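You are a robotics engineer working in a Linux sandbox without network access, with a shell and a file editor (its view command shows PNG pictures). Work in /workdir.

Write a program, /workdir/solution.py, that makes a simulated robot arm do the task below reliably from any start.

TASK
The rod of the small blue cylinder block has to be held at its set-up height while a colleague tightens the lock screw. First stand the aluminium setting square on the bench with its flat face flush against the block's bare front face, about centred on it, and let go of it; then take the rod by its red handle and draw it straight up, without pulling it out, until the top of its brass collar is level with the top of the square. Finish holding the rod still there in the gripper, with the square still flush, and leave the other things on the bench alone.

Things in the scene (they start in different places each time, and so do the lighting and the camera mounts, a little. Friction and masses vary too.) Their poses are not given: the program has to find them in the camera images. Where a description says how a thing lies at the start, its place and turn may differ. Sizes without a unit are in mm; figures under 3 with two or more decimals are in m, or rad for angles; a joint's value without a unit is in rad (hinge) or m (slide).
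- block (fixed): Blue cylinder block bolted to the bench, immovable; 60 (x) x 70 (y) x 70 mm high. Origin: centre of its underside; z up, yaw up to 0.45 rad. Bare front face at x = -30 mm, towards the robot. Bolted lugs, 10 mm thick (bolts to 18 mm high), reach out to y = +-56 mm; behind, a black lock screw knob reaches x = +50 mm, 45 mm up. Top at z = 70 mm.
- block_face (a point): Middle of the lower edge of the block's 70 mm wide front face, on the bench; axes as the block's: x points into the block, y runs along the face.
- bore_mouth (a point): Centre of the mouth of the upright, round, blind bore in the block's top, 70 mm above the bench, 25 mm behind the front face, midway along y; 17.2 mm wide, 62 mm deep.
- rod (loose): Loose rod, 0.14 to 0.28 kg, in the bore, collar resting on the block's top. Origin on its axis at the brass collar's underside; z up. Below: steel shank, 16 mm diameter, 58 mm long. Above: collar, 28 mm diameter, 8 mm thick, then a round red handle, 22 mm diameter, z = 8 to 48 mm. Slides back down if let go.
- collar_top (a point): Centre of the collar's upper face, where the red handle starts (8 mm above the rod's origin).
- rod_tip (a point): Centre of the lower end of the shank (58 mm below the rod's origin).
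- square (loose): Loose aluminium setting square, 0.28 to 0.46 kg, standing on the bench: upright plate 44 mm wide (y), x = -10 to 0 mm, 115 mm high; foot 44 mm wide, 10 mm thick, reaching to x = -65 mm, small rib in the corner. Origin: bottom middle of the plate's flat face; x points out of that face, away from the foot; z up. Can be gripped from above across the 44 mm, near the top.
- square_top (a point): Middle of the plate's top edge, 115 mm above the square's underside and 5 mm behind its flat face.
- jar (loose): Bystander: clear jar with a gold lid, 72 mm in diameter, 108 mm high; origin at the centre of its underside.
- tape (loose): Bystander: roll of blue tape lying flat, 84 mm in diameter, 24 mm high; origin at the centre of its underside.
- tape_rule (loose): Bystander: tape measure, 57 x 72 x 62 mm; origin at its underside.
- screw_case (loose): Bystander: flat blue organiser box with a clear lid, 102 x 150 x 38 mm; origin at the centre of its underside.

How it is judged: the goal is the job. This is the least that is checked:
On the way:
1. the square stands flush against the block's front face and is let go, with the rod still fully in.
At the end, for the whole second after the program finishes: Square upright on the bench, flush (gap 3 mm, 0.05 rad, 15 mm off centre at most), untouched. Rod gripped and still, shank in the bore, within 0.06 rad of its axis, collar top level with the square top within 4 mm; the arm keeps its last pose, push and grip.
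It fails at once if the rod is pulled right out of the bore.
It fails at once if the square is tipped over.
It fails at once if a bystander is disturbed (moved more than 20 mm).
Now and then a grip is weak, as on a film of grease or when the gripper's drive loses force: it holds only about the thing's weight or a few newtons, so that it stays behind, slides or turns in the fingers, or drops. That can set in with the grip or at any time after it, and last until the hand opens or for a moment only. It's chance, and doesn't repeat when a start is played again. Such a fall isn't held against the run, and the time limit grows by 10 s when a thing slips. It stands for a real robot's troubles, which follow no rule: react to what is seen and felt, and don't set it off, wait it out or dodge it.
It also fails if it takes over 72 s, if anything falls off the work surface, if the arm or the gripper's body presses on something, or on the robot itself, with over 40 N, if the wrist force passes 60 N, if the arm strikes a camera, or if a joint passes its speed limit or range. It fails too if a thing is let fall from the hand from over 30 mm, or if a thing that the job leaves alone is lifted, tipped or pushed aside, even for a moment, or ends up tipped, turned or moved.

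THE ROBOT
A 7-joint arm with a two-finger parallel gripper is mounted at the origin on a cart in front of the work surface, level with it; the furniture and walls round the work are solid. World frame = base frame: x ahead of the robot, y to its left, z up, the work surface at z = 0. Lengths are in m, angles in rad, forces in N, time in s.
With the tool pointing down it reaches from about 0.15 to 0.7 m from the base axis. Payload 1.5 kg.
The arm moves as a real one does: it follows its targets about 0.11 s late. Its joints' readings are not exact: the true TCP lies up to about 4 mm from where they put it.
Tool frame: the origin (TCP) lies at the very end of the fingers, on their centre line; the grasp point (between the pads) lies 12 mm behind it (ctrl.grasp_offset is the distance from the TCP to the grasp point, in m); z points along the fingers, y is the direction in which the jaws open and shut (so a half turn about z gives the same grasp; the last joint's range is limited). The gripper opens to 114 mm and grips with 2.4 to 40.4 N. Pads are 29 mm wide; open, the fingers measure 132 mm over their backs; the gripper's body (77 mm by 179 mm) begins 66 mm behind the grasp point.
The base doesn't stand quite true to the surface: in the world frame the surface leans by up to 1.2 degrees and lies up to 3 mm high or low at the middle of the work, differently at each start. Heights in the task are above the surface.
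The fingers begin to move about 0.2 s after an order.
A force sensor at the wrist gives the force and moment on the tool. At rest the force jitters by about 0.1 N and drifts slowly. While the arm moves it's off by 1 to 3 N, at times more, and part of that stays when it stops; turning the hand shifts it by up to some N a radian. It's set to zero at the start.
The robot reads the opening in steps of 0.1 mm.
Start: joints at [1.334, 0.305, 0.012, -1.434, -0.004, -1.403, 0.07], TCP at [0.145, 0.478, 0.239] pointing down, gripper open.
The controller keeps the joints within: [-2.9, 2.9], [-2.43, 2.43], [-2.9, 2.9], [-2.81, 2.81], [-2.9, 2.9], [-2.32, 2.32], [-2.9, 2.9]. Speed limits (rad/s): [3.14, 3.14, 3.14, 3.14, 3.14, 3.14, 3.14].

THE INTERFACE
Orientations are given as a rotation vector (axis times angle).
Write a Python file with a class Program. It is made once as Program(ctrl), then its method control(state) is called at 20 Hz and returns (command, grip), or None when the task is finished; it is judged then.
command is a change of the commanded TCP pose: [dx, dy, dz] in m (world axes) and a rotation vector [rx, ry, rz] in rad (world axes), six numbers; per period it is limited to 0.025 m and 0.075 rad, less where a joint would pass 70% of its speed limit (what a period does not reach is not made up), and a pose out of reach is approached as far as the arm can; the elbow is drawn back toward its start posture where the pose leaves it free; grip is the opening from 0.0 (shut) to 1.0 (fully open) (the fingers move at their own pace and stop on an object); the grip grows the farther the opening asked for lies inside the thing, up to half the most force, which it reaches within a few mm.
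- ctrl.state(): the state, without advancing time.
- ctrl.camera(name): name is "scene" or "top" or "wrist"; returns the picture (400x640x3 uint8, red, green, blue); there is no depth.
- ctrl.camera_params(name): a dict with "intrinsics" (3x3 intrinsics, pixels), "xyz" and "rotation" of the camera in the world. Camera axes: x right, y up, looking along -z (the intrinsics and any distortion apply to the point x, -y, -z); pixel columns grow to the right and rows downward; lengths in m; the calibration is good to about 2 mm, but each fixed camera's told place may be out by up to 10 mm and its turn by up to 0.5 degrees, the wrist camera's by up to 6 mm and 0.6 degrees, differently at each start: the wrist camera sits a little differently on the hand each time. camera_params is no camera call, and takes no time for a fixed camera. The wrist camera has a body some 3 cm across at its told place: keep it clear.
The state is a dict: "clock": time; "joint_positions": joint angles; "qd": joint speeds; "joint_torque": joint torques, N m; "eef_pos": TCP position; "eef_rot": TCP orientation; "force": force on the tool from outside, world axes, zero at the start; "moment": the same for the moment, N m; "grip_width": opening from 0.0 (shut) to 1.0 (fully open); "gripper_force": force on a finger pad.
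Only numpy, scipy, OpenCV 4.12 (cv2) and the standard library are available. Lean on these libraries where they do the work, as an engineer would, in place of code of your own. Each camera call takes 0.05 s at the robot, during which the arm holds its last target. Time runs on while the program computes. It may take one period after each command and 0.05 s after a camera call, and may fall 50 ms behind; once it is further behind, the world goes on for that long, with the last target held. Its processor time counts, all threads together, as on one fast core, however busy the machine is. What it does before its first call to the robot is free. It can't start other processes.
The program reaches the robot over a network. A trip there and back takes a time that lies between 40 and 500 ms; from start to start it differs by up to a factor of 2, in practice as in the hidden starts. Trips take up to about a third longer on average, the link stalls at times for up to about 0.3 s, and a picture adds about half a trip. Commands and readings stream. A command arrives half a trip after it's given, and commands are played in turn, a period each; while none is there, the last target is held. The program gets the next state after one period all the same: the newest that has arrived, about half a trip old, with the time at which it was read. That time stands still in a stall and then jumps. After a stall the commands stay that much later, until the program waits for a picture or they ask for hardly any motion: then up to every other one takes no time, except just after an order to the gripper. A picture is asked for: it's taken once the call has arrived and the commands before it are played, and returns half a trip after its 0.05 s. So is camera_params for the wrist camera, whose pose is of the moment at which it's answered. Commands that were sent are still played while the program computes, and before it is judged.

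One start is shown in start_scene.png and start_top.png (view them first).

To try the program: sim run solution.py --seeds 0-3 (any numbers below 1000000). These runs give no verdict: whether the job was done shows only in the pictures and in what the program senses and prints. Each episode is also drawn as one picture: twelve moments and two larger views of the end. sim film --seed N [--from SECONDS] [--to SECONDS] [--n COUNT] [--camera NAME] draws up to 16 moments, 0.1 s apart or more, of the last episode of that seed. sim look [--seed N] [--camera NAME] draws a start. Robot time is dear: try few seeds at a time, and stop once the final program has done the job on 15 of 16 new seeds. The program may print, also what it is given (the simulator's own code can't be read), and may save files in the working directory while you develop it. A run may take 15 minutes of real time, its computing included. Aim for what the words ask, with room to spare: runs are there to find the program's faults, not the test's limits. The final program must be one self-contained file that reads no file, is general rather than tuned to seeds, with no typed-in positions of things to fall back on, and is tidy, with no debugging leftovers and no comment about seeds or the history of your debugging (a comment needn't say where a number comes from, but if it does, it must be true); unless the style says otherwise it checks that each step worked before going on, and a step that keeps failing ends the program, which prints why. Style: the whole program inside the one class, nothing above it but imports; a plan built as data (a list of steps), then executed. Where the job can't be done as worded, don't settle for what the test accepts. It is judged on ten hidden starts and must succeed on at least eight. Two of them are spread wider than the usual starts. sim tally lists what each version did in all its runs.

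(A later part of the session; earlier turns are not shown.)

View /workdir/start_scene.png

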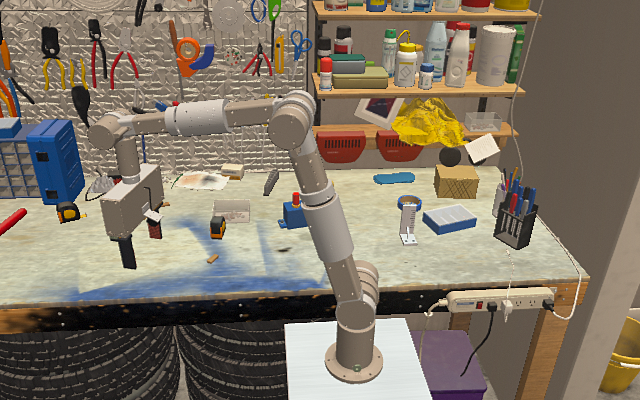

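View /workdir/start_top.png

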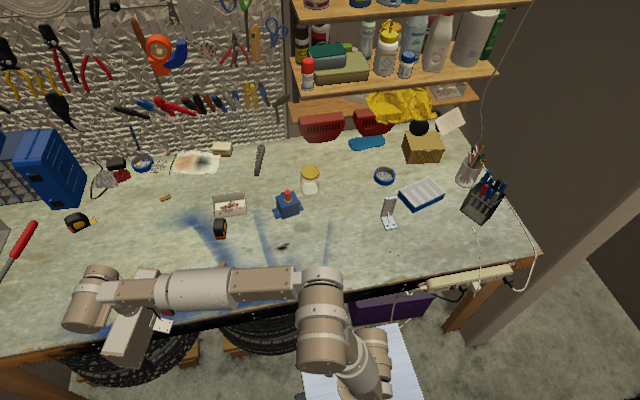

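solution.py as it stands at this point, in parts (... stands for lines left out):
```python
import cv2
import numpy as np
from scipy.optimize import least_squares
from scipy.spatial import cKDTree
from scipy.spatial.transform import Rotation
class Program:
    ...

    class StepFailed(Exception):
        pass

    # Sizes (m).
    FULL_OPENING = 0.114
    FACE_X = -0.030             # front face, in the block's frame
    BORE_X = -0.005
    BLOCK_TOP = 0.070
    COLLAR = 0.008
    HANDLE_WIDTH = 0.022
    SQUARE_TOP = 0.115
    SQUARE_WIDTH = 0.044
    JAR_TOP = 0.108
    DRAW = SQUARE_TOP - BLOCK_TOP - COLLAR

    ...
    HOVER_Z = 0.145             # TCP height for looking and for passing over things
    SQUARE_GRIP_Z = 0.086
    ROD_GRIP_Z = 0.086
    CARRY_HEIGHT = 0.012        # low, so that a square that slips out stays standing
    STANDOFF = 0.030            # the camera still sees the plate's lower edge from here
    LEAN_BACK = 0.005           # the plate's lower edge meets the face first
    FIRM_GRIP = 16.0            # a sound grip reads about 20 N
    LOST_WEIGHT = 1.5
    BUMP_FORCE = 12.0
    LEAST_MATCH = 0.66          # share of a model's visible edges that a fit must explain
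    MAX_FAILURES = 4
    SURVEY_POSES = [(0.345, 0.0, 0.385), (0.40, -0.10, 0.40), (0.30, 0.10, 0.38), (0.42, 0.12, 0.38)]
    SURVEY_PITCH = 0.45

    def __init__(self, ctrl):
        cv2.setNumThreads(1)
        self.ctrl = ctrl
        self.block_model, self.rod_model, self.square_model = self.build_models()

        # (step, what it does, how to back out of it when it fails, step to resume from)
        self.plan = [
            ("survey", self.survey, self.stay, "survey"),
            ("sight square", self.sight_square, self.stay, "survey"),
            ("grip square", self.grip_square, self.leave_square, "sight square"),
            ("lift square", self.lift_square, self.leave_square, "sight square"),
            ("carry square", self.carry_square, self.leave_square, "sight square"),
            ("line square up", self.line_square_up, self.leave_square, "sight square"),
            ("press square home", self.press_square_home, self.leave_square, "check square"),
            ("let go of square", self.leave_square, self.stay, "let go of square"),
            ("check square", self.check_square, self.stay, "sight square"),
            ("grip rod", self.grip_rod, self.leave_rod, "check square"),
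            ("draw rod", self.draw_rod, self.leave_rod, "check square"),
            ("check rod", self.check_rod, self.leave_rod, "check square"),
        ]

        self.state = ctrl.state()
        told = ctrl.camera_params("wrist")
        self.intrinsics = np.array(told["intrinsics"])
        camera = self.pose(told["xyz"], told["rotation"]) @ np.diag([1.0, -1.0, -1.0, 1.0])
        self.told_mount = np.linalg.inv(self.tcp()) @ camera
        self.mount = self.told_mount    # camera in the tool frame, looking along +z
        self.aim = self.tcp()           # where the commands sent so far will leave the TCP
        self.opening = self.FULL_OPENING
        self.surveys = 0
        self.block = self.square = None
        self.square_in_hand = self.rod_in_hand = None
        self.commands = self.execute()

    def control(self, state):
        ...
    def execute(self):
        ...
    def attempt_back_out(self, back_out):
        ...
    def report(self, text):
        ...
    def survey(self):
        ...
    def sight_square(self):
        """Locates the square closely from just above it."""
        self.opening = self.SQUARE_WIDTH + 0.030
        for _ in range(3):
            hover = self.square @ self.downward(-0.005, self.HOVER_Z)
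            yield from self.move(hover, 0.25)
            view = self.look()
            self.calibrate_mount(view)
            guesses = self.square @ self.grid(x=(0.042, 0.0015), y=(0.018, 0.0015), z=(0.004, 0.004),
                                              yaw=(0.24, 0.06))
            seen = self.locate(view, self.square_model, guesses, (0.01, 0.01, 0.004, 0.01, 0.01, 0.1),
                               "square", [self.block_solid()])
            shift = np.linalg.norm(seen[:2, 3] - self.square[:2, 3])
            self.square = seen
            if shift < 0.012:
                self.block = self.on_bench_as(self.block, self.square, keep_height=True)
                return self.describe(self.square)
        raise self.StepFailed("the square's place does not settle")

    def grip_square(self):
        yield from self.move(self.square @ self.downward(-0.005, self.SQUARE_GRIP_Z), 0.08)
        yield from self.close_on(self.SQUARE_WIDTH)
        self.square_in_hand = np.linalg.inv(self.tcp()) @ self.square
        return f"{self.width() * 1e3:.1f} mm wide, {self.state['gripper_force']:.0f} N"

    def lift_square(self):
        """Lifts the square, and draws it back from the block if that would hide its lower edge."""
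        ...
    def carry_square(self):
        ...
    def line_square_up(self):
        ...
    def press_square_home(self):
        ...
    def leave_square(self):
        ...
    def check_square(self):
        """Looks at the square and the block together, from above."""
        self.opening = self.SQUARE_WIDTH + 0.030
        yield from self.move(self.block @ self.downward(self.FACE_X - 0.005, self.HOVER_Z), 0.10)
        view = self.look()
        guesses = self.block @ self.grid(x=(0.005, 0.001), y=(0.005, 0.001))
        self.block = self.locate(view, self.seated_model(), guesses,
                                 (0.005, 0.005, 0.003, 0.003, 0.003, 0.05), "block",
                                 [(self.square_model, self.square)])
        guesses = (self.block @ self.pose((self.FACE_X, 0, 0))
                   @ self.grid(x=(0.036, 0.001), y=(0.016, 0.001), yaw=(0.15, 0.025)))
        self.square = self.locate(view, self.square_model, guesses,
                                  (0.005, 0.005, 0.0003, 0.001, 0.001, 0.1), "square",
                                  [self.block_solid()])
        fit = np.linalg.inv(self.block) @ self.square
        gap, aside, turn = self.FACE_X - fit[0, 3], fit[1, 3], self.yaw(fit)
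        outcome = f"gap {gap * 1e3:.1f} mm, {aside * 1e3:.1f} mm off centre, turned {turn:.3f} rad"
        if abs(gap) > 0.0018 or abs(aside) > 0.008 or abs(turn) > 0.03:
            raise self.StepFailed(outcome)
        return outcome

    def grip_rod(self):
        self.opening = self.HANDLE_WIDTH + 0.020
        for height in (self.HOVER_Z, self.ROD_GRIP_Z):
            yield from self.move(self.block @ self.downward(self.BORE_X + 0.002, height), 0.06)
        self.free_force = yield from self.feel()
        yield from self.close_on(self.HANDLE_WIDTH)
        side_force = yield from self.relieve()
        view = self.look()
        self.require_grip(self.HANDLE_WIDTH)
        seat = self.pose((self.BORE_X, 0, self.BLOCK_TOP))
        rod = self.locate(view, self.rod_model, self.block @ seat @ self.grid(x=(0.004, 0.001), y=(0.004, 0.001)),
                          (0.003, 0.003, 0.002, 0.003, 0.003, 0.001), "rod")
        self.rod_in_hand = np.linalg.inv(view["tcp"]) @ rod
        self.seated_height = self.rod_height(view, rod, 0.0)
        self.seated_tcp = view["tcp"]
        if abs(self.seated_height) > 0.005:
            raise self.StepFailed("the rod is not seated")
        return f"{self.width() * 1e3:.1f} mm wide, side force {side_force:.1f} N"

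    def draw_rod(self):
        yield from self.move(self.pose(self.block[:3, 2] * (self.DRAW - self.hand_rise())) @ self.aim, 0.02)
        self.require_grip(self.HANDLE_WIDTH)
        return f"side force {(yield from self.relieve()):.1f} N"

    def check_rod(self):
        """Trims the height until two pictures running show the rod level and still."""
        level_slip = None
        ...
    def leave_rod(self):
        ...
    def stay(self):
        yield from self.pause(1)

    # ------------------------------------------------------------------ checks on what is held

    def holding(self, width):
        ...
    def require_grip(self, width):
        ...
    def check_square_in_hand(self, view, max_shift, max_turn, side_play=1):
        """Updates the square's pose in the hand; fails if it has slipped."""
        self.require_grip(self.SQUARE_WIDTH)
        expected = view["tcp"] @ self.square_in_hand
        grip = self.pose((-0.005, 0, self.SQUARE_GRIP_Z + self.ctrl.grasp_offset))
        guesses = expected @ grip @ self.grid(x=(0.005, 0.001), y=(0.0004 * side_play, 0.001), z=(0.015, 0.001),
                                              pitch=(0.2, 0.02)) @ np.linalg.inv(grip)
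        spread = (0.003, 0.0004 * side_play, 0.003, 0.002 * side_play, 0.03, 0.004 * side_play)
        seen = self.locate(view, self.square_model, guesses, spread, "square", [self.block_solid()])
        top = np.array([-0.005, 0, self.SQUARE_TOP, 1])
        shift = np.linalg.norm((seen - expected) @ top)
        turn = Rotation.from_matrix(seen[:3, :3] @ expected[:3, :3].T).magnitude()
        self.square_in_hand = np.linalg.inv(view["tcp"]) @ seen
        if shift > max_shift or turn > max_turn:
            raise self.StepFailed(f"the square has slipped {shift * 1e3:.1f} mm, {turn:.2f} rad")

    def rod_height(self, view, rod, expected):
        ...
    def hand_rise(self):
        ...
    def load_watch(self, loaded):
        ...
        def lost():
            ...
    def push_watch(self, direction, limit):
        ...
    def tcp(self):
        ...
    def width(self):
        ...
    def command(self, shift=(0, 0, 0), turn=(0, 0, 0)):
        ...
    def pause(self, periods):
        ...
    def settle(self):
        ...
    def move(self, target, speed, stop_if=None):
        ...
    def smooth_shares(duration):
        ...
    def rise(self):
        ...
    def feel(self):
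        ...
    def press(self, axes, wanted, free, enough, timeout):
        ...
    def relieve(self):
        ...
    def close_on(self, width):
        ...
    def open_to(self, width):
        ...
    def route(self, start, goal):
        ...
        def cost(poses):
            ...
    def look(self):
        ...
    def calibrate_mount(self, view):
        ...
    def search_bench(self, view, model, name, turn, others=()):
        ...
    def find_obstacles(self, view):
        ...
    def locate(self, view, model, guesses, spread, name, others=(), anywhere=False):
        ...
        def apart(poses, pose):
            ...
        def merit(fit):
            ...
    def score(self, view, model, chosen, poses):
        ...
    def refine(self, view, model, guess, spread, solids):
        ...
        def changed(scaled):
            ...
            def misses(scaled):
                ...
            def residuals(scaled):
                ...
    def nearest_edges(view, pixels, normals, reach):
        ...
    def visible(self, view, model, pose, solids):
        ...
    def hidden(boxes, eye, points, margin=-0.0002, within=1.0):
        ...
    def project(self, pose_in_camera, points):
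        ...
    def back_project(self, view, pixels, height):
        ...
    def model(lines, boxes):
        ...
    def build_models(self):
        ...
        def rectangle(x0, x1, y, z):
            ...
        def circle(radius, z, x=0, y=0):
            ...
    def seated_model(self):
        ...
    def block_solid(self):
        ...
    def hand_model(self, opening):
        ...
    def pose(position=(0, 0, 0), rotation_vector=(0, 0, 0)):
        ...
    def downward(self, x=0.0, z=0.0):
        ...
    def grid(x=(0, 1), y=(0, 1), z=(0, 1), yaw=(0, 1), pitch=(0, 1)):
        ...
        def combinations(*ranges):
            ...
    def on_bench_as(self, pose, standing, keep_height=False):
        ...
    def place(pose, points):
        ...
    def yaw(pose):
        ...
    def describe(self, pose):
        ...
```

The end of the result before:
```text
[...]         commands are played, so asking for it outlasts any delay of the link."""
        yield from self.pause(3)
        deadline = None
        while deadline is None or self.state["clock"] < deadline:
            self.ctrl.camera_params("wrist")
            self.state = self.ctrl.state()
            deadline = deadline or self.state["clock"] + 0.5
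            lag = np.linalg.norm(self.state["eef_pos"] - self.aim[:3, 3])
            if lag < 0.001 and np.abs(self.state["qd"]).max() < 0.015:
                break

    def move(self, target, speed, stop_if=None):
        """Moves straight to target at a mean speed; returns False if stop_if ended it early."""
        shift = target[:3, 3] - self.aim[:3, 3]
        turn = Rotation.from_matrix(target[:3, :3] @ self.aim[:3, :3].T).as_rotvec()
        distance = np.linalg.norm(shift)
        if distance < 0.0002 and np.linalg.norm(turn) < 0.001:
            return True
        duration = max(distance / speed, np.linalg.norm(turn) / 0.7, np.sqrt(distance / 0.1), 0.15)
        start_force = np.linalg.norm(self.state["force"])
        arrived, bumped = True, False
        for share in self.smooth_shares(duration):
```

```bash
cd /workdir; python3 - <<'E'
exec(open('ed.py').read())
rep("""< 0.0004:
                return""","""< 0.0004:
                yield from self.pause(1)
                self.require_grip(self.HANDLE_WIDTH)
                return""")
rep("""        self.block = self.square = None
        self.square_in_hand = self.rod_in_hand = None
""","""        self.block = self.square = self.obstacles = None
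        self.square_in_hand = self.rod_in_hand = None
        self.free_force = self.seated_tcp = self.seated_height = None
""")
rep("    LOST_WEIGHT = 1.5\n","    LOST_WEIGHT = 1.5           # about half the lightest square's weight\n")
rep("    BORE_X = -0.005\n","    BORE_X = -0.005\n    PLATE_X = -0.005            # middle of the plate, in the square's frame\n")
s=s.replace("self.downward(-0.005,","self.downward(self.PLATE_X,").replace("self.pose((-0.005, 0, self.SQUARE_GRIP_Z","self.pose((self.PLATE_X, 0, self.SQUARE_GRIP_Z").replace("np.array([-0.005, 0, self.SQUARE_TOP","np.array([self.PLATE_X, 0, self.SQUARE_TOP").replace("self.FACE_X - 0.005, self.HOVER_Z","self.FACE_X + self.PLATE_X, self.HOVER_Z")
rep("    def grip_square(self):\n","    def grip_square(self):\n        \"\"\"Grips the plate across its width, near the top.\"\"\"\n")
rep("    def grip_rod(self):\n","    def grip_rod(self):\n        \"\"\"Grips the handle, and notes how the seated rod lies in the hand and on the block.\"\"\"\n")
rep("    def draw_rod(self):\n","    def draw_rod(self):\n        \"\"\"Draws the rod up along the bore.\"\"\"\n")
rep("Updates the square's pose in the hand; fails if it has slipped.","Updates the square's pose in the hand; fails if it has slipped. side_play loosens the\n        directions that the pads fix, for the first look at a new grip.")
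save()
E
awk 'length>120' solution.py; sed -n '405,$p' solution.py
```

```bash
cd /workdir; sim run solution.py --seeds 200-207 | grep -v 'done$'
```

```text
        duration = max(distance / speed, np.linalg.norm(turn) / 0.7, np.sqrt(distance / 0.1), 0.15)
        start_force = np.linalg.norm(self.state["force"])
        arrived, bumped = True, False
        for share in self.smooth_shares(duration):
            yield self.command(shift * share, turn * share)
            bumped = np.linalg.norm(self.state["force"]) - start_force > self.BUMP_FORCE
            if bumped or (stop_if and stop_if()):
                # The commands run ahead of the arm: it returns to where it was at the alarm.
                arrived = False
                overrun = self.aim[:3, 3] - self.state["eef_pos"]
                for part in self.smooth_shares(max(np.linalg.norm(overrun) / 0.06, 0.25)):
                    yield self.command(-overrun * part)
                break
        yield from self.settle()
        miss = np.linalg.norm(self.state["eef_pos"] - target[:3, 3])
        if bumped:
            raise self.StepFailed("the hand met something on its way")
        if arrived and miss > 0.015:
            self.aim = self.tcp()
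            raise self.StepFailed(f"the hand stopped {miss * 1e3:.0f} mm short")
        return arrived

    @staticmethod
    def smooth_shares(duration):
        """The share of a move for each period, starting and ending at rest."""
        return np.diff(-np.cos(np.linspace(0, np.pi, int(np.ceil(duration * 20)) + 1))) / 2

    def rise(self):
        height = (np.linalg.inv(self.block) @ self.aim)[2, 3]
        yield from self.move(self.pose(self.block[:3, 2] * (self.HOVER_Z - height)) @ self.aim, 0.12)

    def feel(self):
        """The force on the tool, averaged over a few periods."""
        forces = [self.state["force"]]
        for _ in range(2):
            yield self.command()
            forces.append(self.state["force"])
        return np.mean(forces, axis=0)

    def press(self, axes, wanted, free, enough, timeout):
        """Seeks the wanted pushes (N) along the axes until they are enough; returns them.
        The servos build up force for as long as they lag their target, so the target is kept
        a little ahead of the hand, by less and less as the push grows."""
        start = self.state
        recent = []
        while True:
            recent = recent[-2:] + [axes @ (free - self.state["force"])]
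            pushes = np.mean(recent, axis=0)
            if (len(recent) == 3 and enough(pushes)
                    or self.state["clock"] - start["clock"] > timeout
                    or np.abs(axes @ (self.state["eef_pos"] - start["eef_pos"])).max() > 0.012):
                yield self.command(axes @ (self.state["eef_pos"] - self.aim[:3, 3]) @ axes)
                return pushes
            lead = np.clip((wanted - pushes) * 0.0007, -0.002, 0.002)
            yield self.command(0.5 * (axes @ (self.state["eef_pos"] - self.aim[:3, 3]) + lead) @ axes)

    def relieve(self):
        """Yields sideways until the rod hardly presses on the bore; returns the force left."""
        pushes = yield from self.press(self.block[:3, :2].T, np.zeros(2), self.free_force,
                                       lambda now: np.abs(now).max() < 1.0, 1.5)
        return np.linalg.norm(pushes)

    def close_on(self, width):
        self.opening = width - 0.010
        touching = 0
        for _ in range(50):
            yield self.command()
            touching += self.width() < width + 0.002
            if touching >= (4 if self.holding(width) else 14):
                break
        self.require_grip(width)

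    def open_to(self, width):
        self.opening = width
        for _ in range(50):
            yield self.command()
            if self.width() > width - 0.006:
                return
        raise self.StepFailed("the fingers do not open")

    def route(self, start, goal):
        """Poses for the square from start to goal: back out, across, and in, by the shortest
        way that keeps clear of the block and the bystanders."""
        outline = np.array([(x, y) for x in np.linspace(-0.065, 0, 5) for y in (-0.022, 0, 0.022)]) @ (1, 1j)
        block = cKDTree(self.place(self.block, self.block_model["points"])[:, :2])
        clearances = [(block, self.STANDOFF - 0.004, 500), (cKDTree(self.obstacles), 0.045, 100)]
        shares = np.linspace(0, 1, 20)

        def cost(poses):
            total = 0.0
            for a, b in zip(poses, poses[1:]):
                here, there = a[:2, 3] @ (1, 1j), b[:2, 3] @ (1, 1j)
                yaws = self.yaw(a) + shares * (self.yaw(b) - self.yaw(a))
                swept = (here + shares * (there - here))[:, None] + np.exp(1j * yaws)[:, None] * outline
                crowding = 0.0
                for things, wanted, weight in clearances:
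                    room = things.query(np.stack([swept.real, swept.imag], -1), distance_upper_bound=wanted)[0]
                    crowding += weight * np.mean(np.clip(1 - room.min(axis=1) / wanted, 0, 1) ** 2)
                total += 0.03 + abs(there - here) * (1 + crowding)
            # Straying towards the robot leads to the bench's edge.
            return total + 3 * max(min(start[0, 3], goal[0, 3]) - min(pose[0, 3] for pose in poses), 0)

        backs = np.arange(0.025, 0.31, 0.025)
        outs = [[]] + [[self.pose(-back * self.block[:3, 0]) @ start] for back in backs]
        ins = [[]] + [[goal @ self.pose((-back, 0, 0))] for back in backs[:4]]
        return min(([start] + out + into + [goal] for out in outs for into in ins), key=cost)[1:]

    # ------------------------------------------------------------------ finding things

    def look(self):
        """A wrist picture with the hand's pose and opening, and its edge strength by direction."""
        image = self.ctrl.camera("wrist")
        self.state = self.ctrl.state()
        smooth = cv2.GaussianBlur(image.astype(np.float32), (0, 0), 0.7)
        gx, gy = (cv2.Sobel(smooth, cv2.CV_32F, *order, scale=1 / 8) for order in ((1, 0), (0, 1)))
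        mean = np.full((1, 3), 1 / 3, np.float32)
        xx, xy, yy = (cv2.transform(a * b, mean) for a, b in ((gx, gx), (gx, gy), (gy, gy)))
        edges = []
        for angle in np.arange(8) * np.pi / 8:
            c, s = float(np.cos(angle)), float(np.sin(angle))
            across = c * c * xx + 2 * c * s * xy + s * s * yy
            edges.append(cv2.dilate((across / (xx + yy + 12)) ** 4, np.ones((3, 3))))
        return {"image": image, "smooth": smooth, "edges": np.array(edges), "tcp": self.tcp(),
                "hand": self.hand_model(self.width())}

    def calibrate_mount(self, view):
        """Corrects the camera's place on the hand so that the fingers appear where they are."""
        previous, self.mount = self.mount, self.told_mount
        guesses = view["tcp"] @ self.grid(x=(0.009, 0.001), y=(0.009, 0.001), z=(0.007, 0.001))
        try:
            seen = self.locate(view, view["hand"], guesses, (0.005, 0.005, 0.005, 0.004, 0.004, 0.004),
                               "hand")
        except self.StepFailed:
            self.mount = previous
            if previous is self.told_mount:
                raise
        else:
            self.mount = np.linalg.inv(seen) @ view["tcp"] @ self.told_mount

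    def search_bench(self, view, model, name, turn, others=()):
        """Tries a model all over the part of the bench that the arm can work on."""
        guesses = self.pose((0.55, 0, 0)) @ self.grid(x=(0.2, 0.004), y=(0.42, 0.004), yaw=(turn, 0.12))
        guesses = guesses[np.linalg.norm(guesses[:, :2, 3], axis=1) < 0.78]
        return self.locate(view, model, guesses, (0.01, 0.01, 0.005, 0.01, 0.01, 0.1), name, others, anywhere=True)

    def find_obstacles(self, view):
        """Points of the bench under the bystanders, which are deep blue, black or gold."""
        haze = np.percentile(view["image"][::2, ::2].reshape(-1, 3), 0.5, axis=0)
        hsv = cv2.cvtColor(np.clip(view["image"] - haze, 0, 255).astype(np.uint8), cv2.COLOR_RGB2HSV)
        known = np.zeros(hsv.shape[:2], np.uint8)
        to_camera = np.linalg.inv(view["tcp"] @ self.mount)
        for model, pose in (self.block_solid(), (self.square_model, self.square), (view["hand"], view["tcp"])):
            for box in model["boxes"]:
                corners = self.place(to_camera @ pose, np.array(np.meshgrid(*box.T)).reshape(3, -1).T)
                corners[:, 2] = np.maximum(corners[:, 2], 0.005)
                cv2.fillConvexPoly(known, cv2.convexHull(self.project(np.eye(4), corners).astype(np.int32)), 255)
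        unknown = ~cv2.dilate(known, np.ones((9, 9)))
        blue = cv2.inRange(hsv, (95, 170, 10), (125, 255, 255)) | cv2.inRange(hsv, (95, 90, 10), (125, 255, 68))
        gold = cv2.inRange(hsv, (15, 170, 60), (35, 255, 255))
        black_or_orange = cv2.inRange(hsv, (0, 0, 0), (180, 255, 60)) | cv2.inRange(hsv, (0, 170, 0), (35, 255, 255))
        points = []
        # Opening a mask drops the bench's stains, which are narrower than the things.
        for mask, least, height in ((blue, 3, 0.0), (black_or_orange, 17, 0.0), (gold, 19, self.JAR_TOP)):
            mask = cv2.morphologyEx(mask, cv2.MORPH_CLOSE, np.ones((3, 3))) & unknown
            mask = cv2.morphologyEx(mask, cv2.MORPH_OPEN, cv2.getStructuringElement(cv2.MORPH_ELLIPSE, (least, least)))
            points.append(self.back_project(view, np.argwhere(mask[::2, ::2])[:, ::-1] * 2.0, height))
        return np.vstack(points)

    def locate(self, view, model, guesses, spread, name, others=(), anywhere=False):
        """The pose of a model: several of the best guesses are refined on the picture's edges,
        and the best fit is kept. The middle guess is the expected pose, unless the thing may be
        anywhere. spread is how far a guess may be out along and about the model's own axes."""
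        to_camera = np.linalg.inv(view["tcp"] @ self.mount)
        solids = list(others) + ([] if model is view["hand"] else [(view["hand"], view["tcp"])])
        expected = guesses[len(guesses) // 2]
        if anywhere:
            shown = ~self.hidden(model["boxes"], np.array([-0.2, 0, 0.5]), model["points"])
        else:
            shown = self.visible(view, model, expected, solids)
        if shown.sum() < 12:
            raise self.StepFailed(f"the {name} is out of sight")
        some = np.flatnonzero(shown)
        few = some[np.linspace(0, len(some) - 1, 24).astype(int)]
        guesses = guesses[np.argsort(-self.score(view, model, few, to_camera @ guesses))[:1500]]
        guesses = guesses[np.argsort(-self.score(view, model, some[::2], to_camera @ guesses))]
        points = np.c_[model["points"][few], np.ones(len(few))]

        def apart(poses, pose):
            return np.linalg.norm((poses - pose) @ points.T, axis=-2).mean(axis=-1)

        starts = [] if anywhere else [expected]
        while len(starts) < 8 and len(guesses):
            starts.append(guesses[0])
            guesses = guesses[apart(guesses, guesses[0]) > (0.008 if anywhere else 0.0016)]

        def merit(fit):
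            """Edge length explained less edge length missed; a near tie goes to the expected pose."""
            match, length, pose = fit
            surprise = 0 if anywhere else 0.06 * np.tanh(apart(pose, expected) / 0.005)
            return length * (2 * match - 1 - surprise)

        match, _, pose = max((self.refine(view, model, start, np.array(spread), solids) for start in starts),
                             key=merit)
        if match < self.LEAST_MATCH:
            raise self.StepFailed(f"the {name} is not where it was looked for ({match:.0%} of its edges)")
        return pose

    def score(self, view, model, chosen, poses):
        """Mean edge strength under the chosen model points for each pose in the camera's frame."""
        points, tangents = model["points"][chosen], model["tangents"][chosen]
        ends = np.c_[np.vstack([points, points + 0.002 * tangents]), np.ones(2 * len(points))]
        cameras = (self.intrinsics @ poses[:, :3]).astype(np.float32)
        _, rows, columns = view["edges"].shape
        scores = []
        for batch in np.array_split(cameras, len(cameras) // 2000 + 1):
            u, v, depth = (batch[:, k] @ ends.T.astype(np.float32) for k in range(3))
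            (u, u2), (v, v2) = np.hsplit(u / depth, 2), np.hsplit(v / depth, 2)
            direction = np.rint(np.arctan2(u2 - u, v - v2) * (8 / np.pi)).astype(np.int32) & 7
            inside = (u > 0) & (u < columns - 1) & (v > 0) & (v < rows - 1)
            index = (direction * rows + (v + 0.5).astype(np.int32)) * columns + (u + 0.5).astype(np.int32)
            scores.append((view["edges"].take(index, mode="clip") * inside).mean(axis=1))
        return np.concatenate(scores)

    def refine(self, view, model, guess, spread, solids):
        """Pulls the model's edges onto the picture's.
        Returns the share of the visible edges that match, their length in the picture, and the pose."""
        to_camera = np.linalg.inv(view["tcp"] @ self.mount) @ guess
        change = np.zeros(6)

        def changed(scaled):
            return self.pose(*np.split(scaled * spread, 2))

        for reach in (4.0, 2.5, 1.5):
            shown = self.visible(view, model, guess @ changed(change), solids)
            if shown.sum() < 12:
                return 0.0, np.inf, guess
            points = model["points"][shown]
            pixels = self.project(to_camera @ changed(change), points)
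            along = self.project(to_camera @ changed(change), points + 1e-4 * model["tangents"][shown]) - pixels
            stretch = np.linalg.norm(along, axis=1)
            normals = along[:, ::-1] * (1, -1) / stretch[:, None]
            weights = stretch / stretch.max()       # foreshortened edges count for less
            offsets, found = self.nearest_edges(view, pixels, normals, reach)
            targets = pixels + offsets[:, None] * normals

            def misses(scaled):
                error = np.sum((self.project(to_camera @ changed(scaled), points) - targets) * normals, axis=1)
                return error[found]

            def residuals(scaled):
                error = misses(scaled)
                return np.r_[np.sqrt(weights[found]) * np.arctan(error / (0.3 * reach)) * 0.3 * reach, scaled]

            change = least_squares(residuals, change, method="lm", xtol=1e-3, ftol=1e-3, max_nfev=60).x
        match = weights[found] @ (1 / (1 + (misses(change) / 0.9) ** 4)) / weights.sum()
        return match, stretch.sum(), guess @ changed(change)

    @staticmethod
    def nearest_edges(view, pixels, normals, reach):
        """Offset along each normal to the strongest edge nearby, and whether there is one."""
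        steps = np.arange(-reach - 1, reach + 1.01, 0.25)
        lines = (pixels[:, None] + steps[:, None] * normals[:, None]).astype(np.float32)
        colours = cv2.remap(view["smooth"], lines, None, cv2.INTER_CUBIC, borderMode=cv2.BORDER_REPLICATE)
        slope = np.linalg.norm(colours[:, 4:] - colours[:, :-4], axis=2)
        before, here, after, steps = slope[:, :-2], slope[:, 1:-1], slope[:, 2:], steps[3:-3]
        peaks = here * (here >= before) * (here > after) * (here > 6)
        best = np.arange(len(pixels)), np.argmax(peaks * np.exp(-0.5 * (steps / reach) ** 2), axis=1)
        curvature = np.minimum(before[best] - 2 * here[best] + after[best], -1e-6)
        between = np.clip((before[best] - after[best]) / (2 * curvature), -0.5, 0.5)
        return steps[best[1]] + 0.25 * between, peaks[best] > 0

    def visible(self, view, model, pose, solids):
        """Which of the model's points are in the picture and hidden by nothing."""
        camera = view["tcp"] @ self.mount
        pixels = self.project(np.linalg.inv(camera) @ pose, model["points"])
        shown = np.all((pixels > 4) & (pixels < np.array(view["image"].shape[1::-1]) - 5), axis=1)
        shown &= ~self.hidden(model["boxes"], (np.linalg.inv(pose) @ camera)[:3, 3], model["points"])
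        for solid, where in solids:
            to_solid = np.linalg.inv(where)
            shown &= ~self.hidden(solid["boxes"], (to_solid @ camera)[:3, 3],
                                  self.place(to_solid @ pose, model["points"]), margin=0.0006, within=0.975)
        return shown

    @staticmethod
    def hidden(boxes, eye, points, margin=-0.0002, within=1.0):
        """Whether the first part (within) of the line of sight to each point meets a box grown by margin."""
        crossings = (boxes + np.array([[-margin], [margin]]) - eye) / (points - eye + 1e-12)[:, None, None]
        enter, leave = crossings.min(axis=2).max(axis=2), crossings.max(axis=2).min(axis=2)
        return np.any((enter < leave) & (enter < within) & (leave > 0), axis=1)

    def project(self, pose_in_camera, points):
        rays = self.place(pose_in_camera, points) @ self.intrinsics.T
        return rays[:, :2] / rays[:, 2:]

    def back_project(self, view, pixels, height):
        camera = view["tcp"] @ self.mount
        rays = np.c_[pixels, np.ones(len(pixels))] @ np.linalg.inv(self.intrinsics).T @ camera[:3, :3].T
        return camera[:2, 3] + rays[:, :2] * (height - camera[2, 3]) / rays[:, 2:]

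    # ------------------------------------------------------------------ models (drawn in mm)

    @staticmethod
    def model(lines, boxes):
        """Points and tangents every few mm along polylines, and boxes that block the view."""
        points, tangents = [], []
        for line in lines:
            for a, b in zip(np.array(line[:-1], float), np.array(line[1:], float)):
                length = np.linalg.norm(b - a)
                count = max(round(length / 2.2) - 1, 1)
                points += [a + (b - a) * share for share in np.linspace(0, 1, count + 2)[1:-1]]
                tangents += [(b - a) / length] * count
        return {"points": np.array(points) / 1e3, "tangents": np.array(tangents),
                "boxes": np.sort(np.array(boxes, float), axis=1) / 1e3}

    def build_models(self):
        """The block, the rod and the square, with their rims where the pictures show them:
        a few tenths of a mm inside the nominal sizes."""
        def rectangle(x0, x1, y, z):
            return [(x0, -y, z), (x1, -y, z), (x1, y, z), (x0, y, z), (x0, -y, z)]

        def circle(radius, z, x=0, y=0):
            angles = np.linspace(0, 2 * np.pi, int(3 * radius) + 1)
            return [(x + radius * np.cos(a), y + radius * np.sin(a), z) for a in angles]

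        sides = (-1, 1)
        block = self.model(
            [rectangle(-30, 30, 35, 70)]
            + [[(x, -35, 0), (x, 35, 0)] for x in (-30, 30)]
            + [[(x, 35 * s, 0), (x, 35 * s, 70)] for x in (-30, 30) for s in sides]
            + [[(-20, 35 * s, 10), (-20, 56 * s, 10), (23, 56 * s, 10), (23, 35 * s, 10)] for s in sides],
            [[(-30, -35, 0), (30, 35, 70)], [(-20, -56, 0), (23, 56, 10)], [(30, -11, 34), (50, 11, 56)]])
        rod = self.model([circle(10.7, 48), circle(13.8, 8)],
                         [[(-11, -11, 8), (11, 11, 48)], [(-13, -13, 0), (13, 13, 8)]])
        square = self.model(
            [rectangle(-9.7, 0, 21.8, 115), rectangle(-65, -9.7, 21.8, 10), [(0, -21.8, 0), (0, 21.8, 0)]]
            + [circle(3.7, 10, -52, 12 * s) for s in sides]
            + [[(x, 21.8 * s, z), (x, 21.8 * s, 115)] for x, z in ((-9.7, 10), (0, 0)) for s in sides],
            [[(-9.7, -21.8, 0), (0, 21.8, 115)], [(-65, -21.8, 0), (0, 21.8, 10)], [(-38, -3, 10), (-10, 3, 36)]])
        return block, rod, square

    def seated_model(self):
        """The block with the rod fully in."""
        seat = np.array([self.BORE_X, 0, self.BLOCK_TOP])
        return {key: np.concatenate([self.block_model[key], self.rod_model[key] + seat * (key != "tangents")])
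                for key in self.block_model}

    def block_solid(self):
        return self.seated_model(), self.block

    def hand_model(self, opening):
        """The fingers, their pads and the gripper's body in the tool frame."""
        lines, boxes = [], [[(-38.5, -90, -200), (38.5, 90, -126)]]
        for side in (-1, 1):
            pad, inner, outer = (side * (opening * 500 + depth) for depth in (0, 3, 9))
            lines += [[(13.2, inner, -1.2), (13.2, pad, -1.2), (-13.2, pad, -1.2), (-13.2, pad, -48.5),
                       (-13.2, inner, -48.5), (13.2, inner, -48.5), (13.2, inner, -1.2)],
                      [(14.5, inner, 0), (14.5, outer, 0), (14.5, outer, -40)]]
            boxes += [[(-13.2, pad, -48.5), (13.2, inner, -1.2)], [(-14.5, inner, -82), (14.5, outer, 0)],
                      [(-15, pad, -126), (15, outer + 20 * side, -82)]]
        return self.model(lines, boxes)

    # ------------------------------------------------------------------ poses

    @staticmethod
    def pose(position=(0, 0, 0), rotation_vector=(0, 0, 0)):
        matrix = np.eye(4)
        matrix[:3, :3] = cv2.Rodrigues(np.array(rotation_vector, float))[0]
        matrix[:3, 3] = position
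        return matrix

    def downward(self, x=0.0, z=0.0):
        """The tool pointing down at (x, 0, z) of a thing's frame, jaws along its y, camera ahead."""
        return self.pose((x, 0, z), (np.pi, 0, 0))

    @staticmethod
    def grid(x=(0, 1), y=(0, 1), z=(0, 1), yaw=(0, 1), pitch=(0, 1)):
        """Poses about the identity, which is the middle one; each argument is (half range, step)."""
        def combinations(*ranges):
            axes = [np.arange(-round(half / step), round(half / step) + 1) * step for half, step in ranges]
            return np.stack(np.meshgrid(*axes, indexing="ij"), axis=-1).reshape(-1, len(axes))

        shifts, turns = combinations(x, y, z), Rotation.from_euler("zy", combinations(yaw, pitch))
        poses = np.tile(np.eye(4), (len(shifts), len(turns), 1, 1))
        poses[:, :, :3, :3] = turns.as_matrix()
        poses[:, :, :3, 3] = shifts[:, None]
        return poses.reshape(-1, 4, 4)

    def on_bench_as(self, pose, standing, keep_height=False):
        """pose, set upright on the plane that another thing stands on."""
        relative = np.linalg.inv(standing) @ pose
        upright = standing @ self.pose(relative[:3, 3] * (1, 1, 0), (0, 0, self.yaw(relative)))
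        if keep_height:
            upright[:3, 3] = pose[:3, 3]
        return upright

    @staticmethod
    def place(pose, points):
        return points @ pose[:3, :3].T + pose[:3, 3]

    @staticmethod
    def yaw(pose):
        return np.arctan2(pose[1, 0], pose[0, 0])

    def describe(self, pose):
        return "at ({:.3f}, {:.3f}, {:.3f}), yaw {:.2f}".format(*pose[:3, 3], self.yaw(pose))
```

```text
seed 200: ran (34.0 s, 2.27 s of it while the program computed)
  peaks (forces smoothed over 0.04 s; joint_speed as a share of its limit): {'wrist_N': 5.88, 'joint_speed': 0.29}
  printed:
      3.2 s  survey: block at (0.530, 0.260, -0.004), yaw -0.28, square at (0.596, -0.088, -0.005), yaw -0.04
      7.3 s  sight square: at (0.591, -0.091, -0.003), yaw -0.05
      9.5 s  grip square: 43.8 mm wide, 20 N
     22.0 s  press square home: 2.3 N on the face after 4.2 mm, 2.8 N on the bench after 5.8 mm
     24.9 s  check square: gap 0.3 mm, 4.0 mm off centre, turned 0.001 rad
     28.7 s  grip rod: 21.5 mm wide, side force 0.2 N
     31.4 s  draw rod: side force 0.4 N
     32.6 s  check rod: collar -0.1 mm from level by sight, -0.1 mm by the arm's readings, slid 0.3 mm
seed 201: ran (29.54 s, 2.21 s of it while the program computed)
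  peaks (forces smoothed over 0.04 s; joint_speed as a share of its limit): {'wrist_N': 6.13, 'joint_speed': 0.27}
  printed:
      3.6 s  survey: block at (0.631, 0.082, -0.005), yaw 0.09, square at (0.515, -0.096, -0.008), yaw -0.02
      7.5 s  sight square: at (0.514, -0.097, -0.009), yaw -0.02
      9.8 s  grip square: 43.8 mm wide, 20 N
     17.6 s  press square home: 1.9 N on the face after 3.9 mm, 1.8 N on the bench after 6.1 mm
     20.5 s  check square: gap 0.3 mm, -0.2 mm off centre, turned 0.008 rad
     24.4 s  grip rod: 21.5 mm wide, side force 0.1 N
     26.8 s  draw rod: side force 0.2 N
     28.1 s  check rod: collar -0.9 mm from level by sight, -0.3 mm by the arm's readings, slid 0.4 mm
seed 202: ran (34.96 s, 1.97 s of it while the program computed)
  peaks (forces smoothed over 0.04 s; joint_speed as a share of its limit): {'wrist_N': 8.55, 'joint_speed': 0.47}
  printed:
      4.0 s  survey: block at (0.463, 0.160, -0.003), yaw 0.18, square at (0.516, -0.112, -0.005), yaw 0.56
      8.0 s  sight square: at (0.514, -0.113, -0.008), yaw 0.57
     11.1 s  grip square: 43.8 mm wide, 20 N
     22.0 s  press square home: 2.2 N on the face after 3.8 mm, 2.4 N on the bench after 5.8 mm
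     25.3 s  check square: gap 0.1 mm, 0.6 mm off centre, turned 0.004 rad
     29.4 s  grip rod: 21.5 mm wide, side force 0.2 N
     32.0 s  draw rod: side force 0.2 N
     33.4 s  check rod: collar -0.2 mm from level by sight, +0.0 mm by the arm's readings, slid 0.1 mm
seed 203: ran (29.52 s, 2.17 s of it while the program computed)
  peaks (forces smoothed over 0.04 s; joint_speed as a share of its limit): {'wrist_N': 7.85, 'joint_speed': 0.29}
  printed:
      3.5 s  survey: block at (0.660, 0.087, -0.001), yaw -0.23, square at (0.554, -0.146, -0.003), yaw -0.25
      7.3 s  sight square: at (0.549, -0.148, -0.004), yaw -0.26
      9.5 s  grip square: 43.8 mm wide, 20 N
     17.7 s  press square home: 4.6 N on the face after 3.6 mm, 2.5 N on the bench after 6.9 mm
     20.4 s  check square: gap 0.5 mm, 3.4 mm off centre, turned 0.005 rad
     24.5 s  grip rod: 21.5 mm wide, side force 0.2 N
     27.0 s  draw rod: side force 0.1 N
     28.1 s  check rod: collar -0.5 mm from level by sight, -0.1 mm by the arm's readings, slid 0.4 mm
seed 204: ran (35.63 s, 2.23 s of it while the program computed)
  peaks (forces smoothed over 0.04 s; joint_speed as a share of its limit): {'wrist_N': 7.56, 'joint_speed': 0.31}
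  printed:
      3.8 s  survey: block at (0.588, 0.293, -0.001), yaw -0.24, square at (0.593, -0.148, -0.004), yaw -0.07
      7.8 s  sight square: at (0.590, -0.151, -0.006), yaw -0.07
     10.7 s  grip square: 43.8 mm wide, 20 N
     23.0 s  press square home: 4.7 N on the face after 3.8 mm, 2.7 N on the bench after 6.5 mm
     26.2 s  check square: gap 0.2 mm, 1.8 mm off centre, turned 0.002 rad
     30.4 s  grip rod: 21.5 mm wide, side force 0.2 N
     32.9 s  draw rod: side force 0.2 N
     34.2 s  check rod: collar +0.3 mm from level by sight, -0.1 mm by the arm's readings, slid 0.3 mm
seed 205: ran (48.44 s, 2.92 s of it while the program computed)
  peaks (forces smoothed over 0.04 s; joint_speed as a share of its limit): {'wrist_N': 6.23, 'joint_speed': 0.29}
  printed:
      3.8 s  survey: block at (0.646, 0.028, -0.003), yaw -0.27, square at (0.569, -0.148, -0.004), yaw -0.41
      7.8 s  sight square: at (0.567, -0.149, -0.005), yaw -0.40
     10.6 s  grip square: 43.8 mm wide, 20 N
     11.9 s  lift square failed: the square has slipped 12.0 mm, 0.00 rad
     14.7 s  sight square: at (0.568, -0.149, -0.005), yaw -0.40
     17.1 s  grip square: 43.8 mm wide, 20 N
     26.7 s  press square home: 2.3 N on the face after 3.4 mm, 3.5 N on the bench after 6.0 mm
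     29.8 s  check square: gap 0.6 mm, 0.5 mm off centre, turned 0.010 rad
     33.9 s  grip rod: 21.5 mm wide, side force 0.2 N
     36.2 s  draw rod failed: weak grip: 11.9 mm open, 0.0 N
     39.0 s  check square: gap 0.7 mm, 0.5 mm off centre, turned 0.015 rad
     43.2 s  grip rod: 21.5 mm wide, side force 0.1 N
     45.7 s  draw rod: side force 0.1 N
     47.0 s  check rod: collar -0.4 mm from level by sight, -0.1 mm by the arm's readings, slid 0.3 mm
seed 206: ran (40.64 s, 2.57 s of it while the program computed)
  peaks (forces smoothed over 0.04 s; joint_speed as a share of its limit): {'wrist_N': 9.21, 'joint_speed': 0.52}
  printed:
      3.7 s  survey: block at (0.694, 0.085, -0.004), yaw -0.15, square at (0.501, -0.251, -0.004), yaw 0.43
      7.8 s  sight square: at (0.497, -0.252, -0.007), yaw 0.43
     10.6 s  grip square: 43.8 mm wide, 20 N
     12.2 s  lift square failed: the square has slipped 11.6 mm, 0.01 rad
     15.5 s  sight square: at (0.498, -0.252, -0.007), yaw 0.45
     17.9 s  grip square: 43.8 mm wide, 20 N
     28.5 s  press square home: 5.2 N on the face after 3.8 mm, 2.7 N on the bench after 6.6 mm
     31.3 s  check square: gap 0.3 mm, 2.4 mm off centre, turned 0.008 rad
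     35.4 s  grip rod: 21.5 mm wide, side force 0.6 N
     38.0 s  draw rod: side force 0.2 N
     39.2 s  check rod: collar +0.6 mm from level by sight, -0.3 mm by the arm's readings, slid 0.3 mm
seed 207: ran (33.07 s, 2.12 s of it while the program computed)
  peaks (forces smoothed over 0.04 s; joint_speed as a share of its limit): {'wrist_N': 6.39, 'joint_speed': 0.3}
  printed:
      3.5 s  survey: block at (0.534, 0.197, 0.002), yaw 0.08, square at (0.660, -0.109, 0.001), yaw -0.24
      7.5 s  sight square: at (0.657, -0.114, -0.006), yaw -0.25
     10.3 s  grip square: 43.8 mm wide, 20 N
     21.3 s  press square home: 2.0 N on the face after 3.6 mm, 2.7 N on the bench after 6.4 mm
     24.3 s  check square: gap 0.2 mm, 1.0 mm off centre, turned 0.007 rad
     28.0 s  grip rod: 21.5 mm wide, side force 0.2 N
     30.5 s  draw rod: side force 0.3 N
     31.6 s  check rod: collar -0.4 mm from level by sight, -0.2 mm by the arm's readings, slid 0.2 mm
seed 200 drawn, picture: /workdir/pics/film_28_200.png
seed 201 drawn, picture: /workdir/pics/film_28_201.png
seed 202 drawn, picture: /workdir/pics/film_28_202.png
seed 203 drawn, picture: /workdir/pics/film_28_203.png
seed 204 drawn, picture: /workdir/pics/film_28_204.png
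seed 205 drawn, picture: /workdir/pics/film_28_205.png
seed 206 drawn, picture: /workdir/pics/film_28_206.png
seed 207 drawn, picture: /workdir/pics/film_28_207.png
8 run
```

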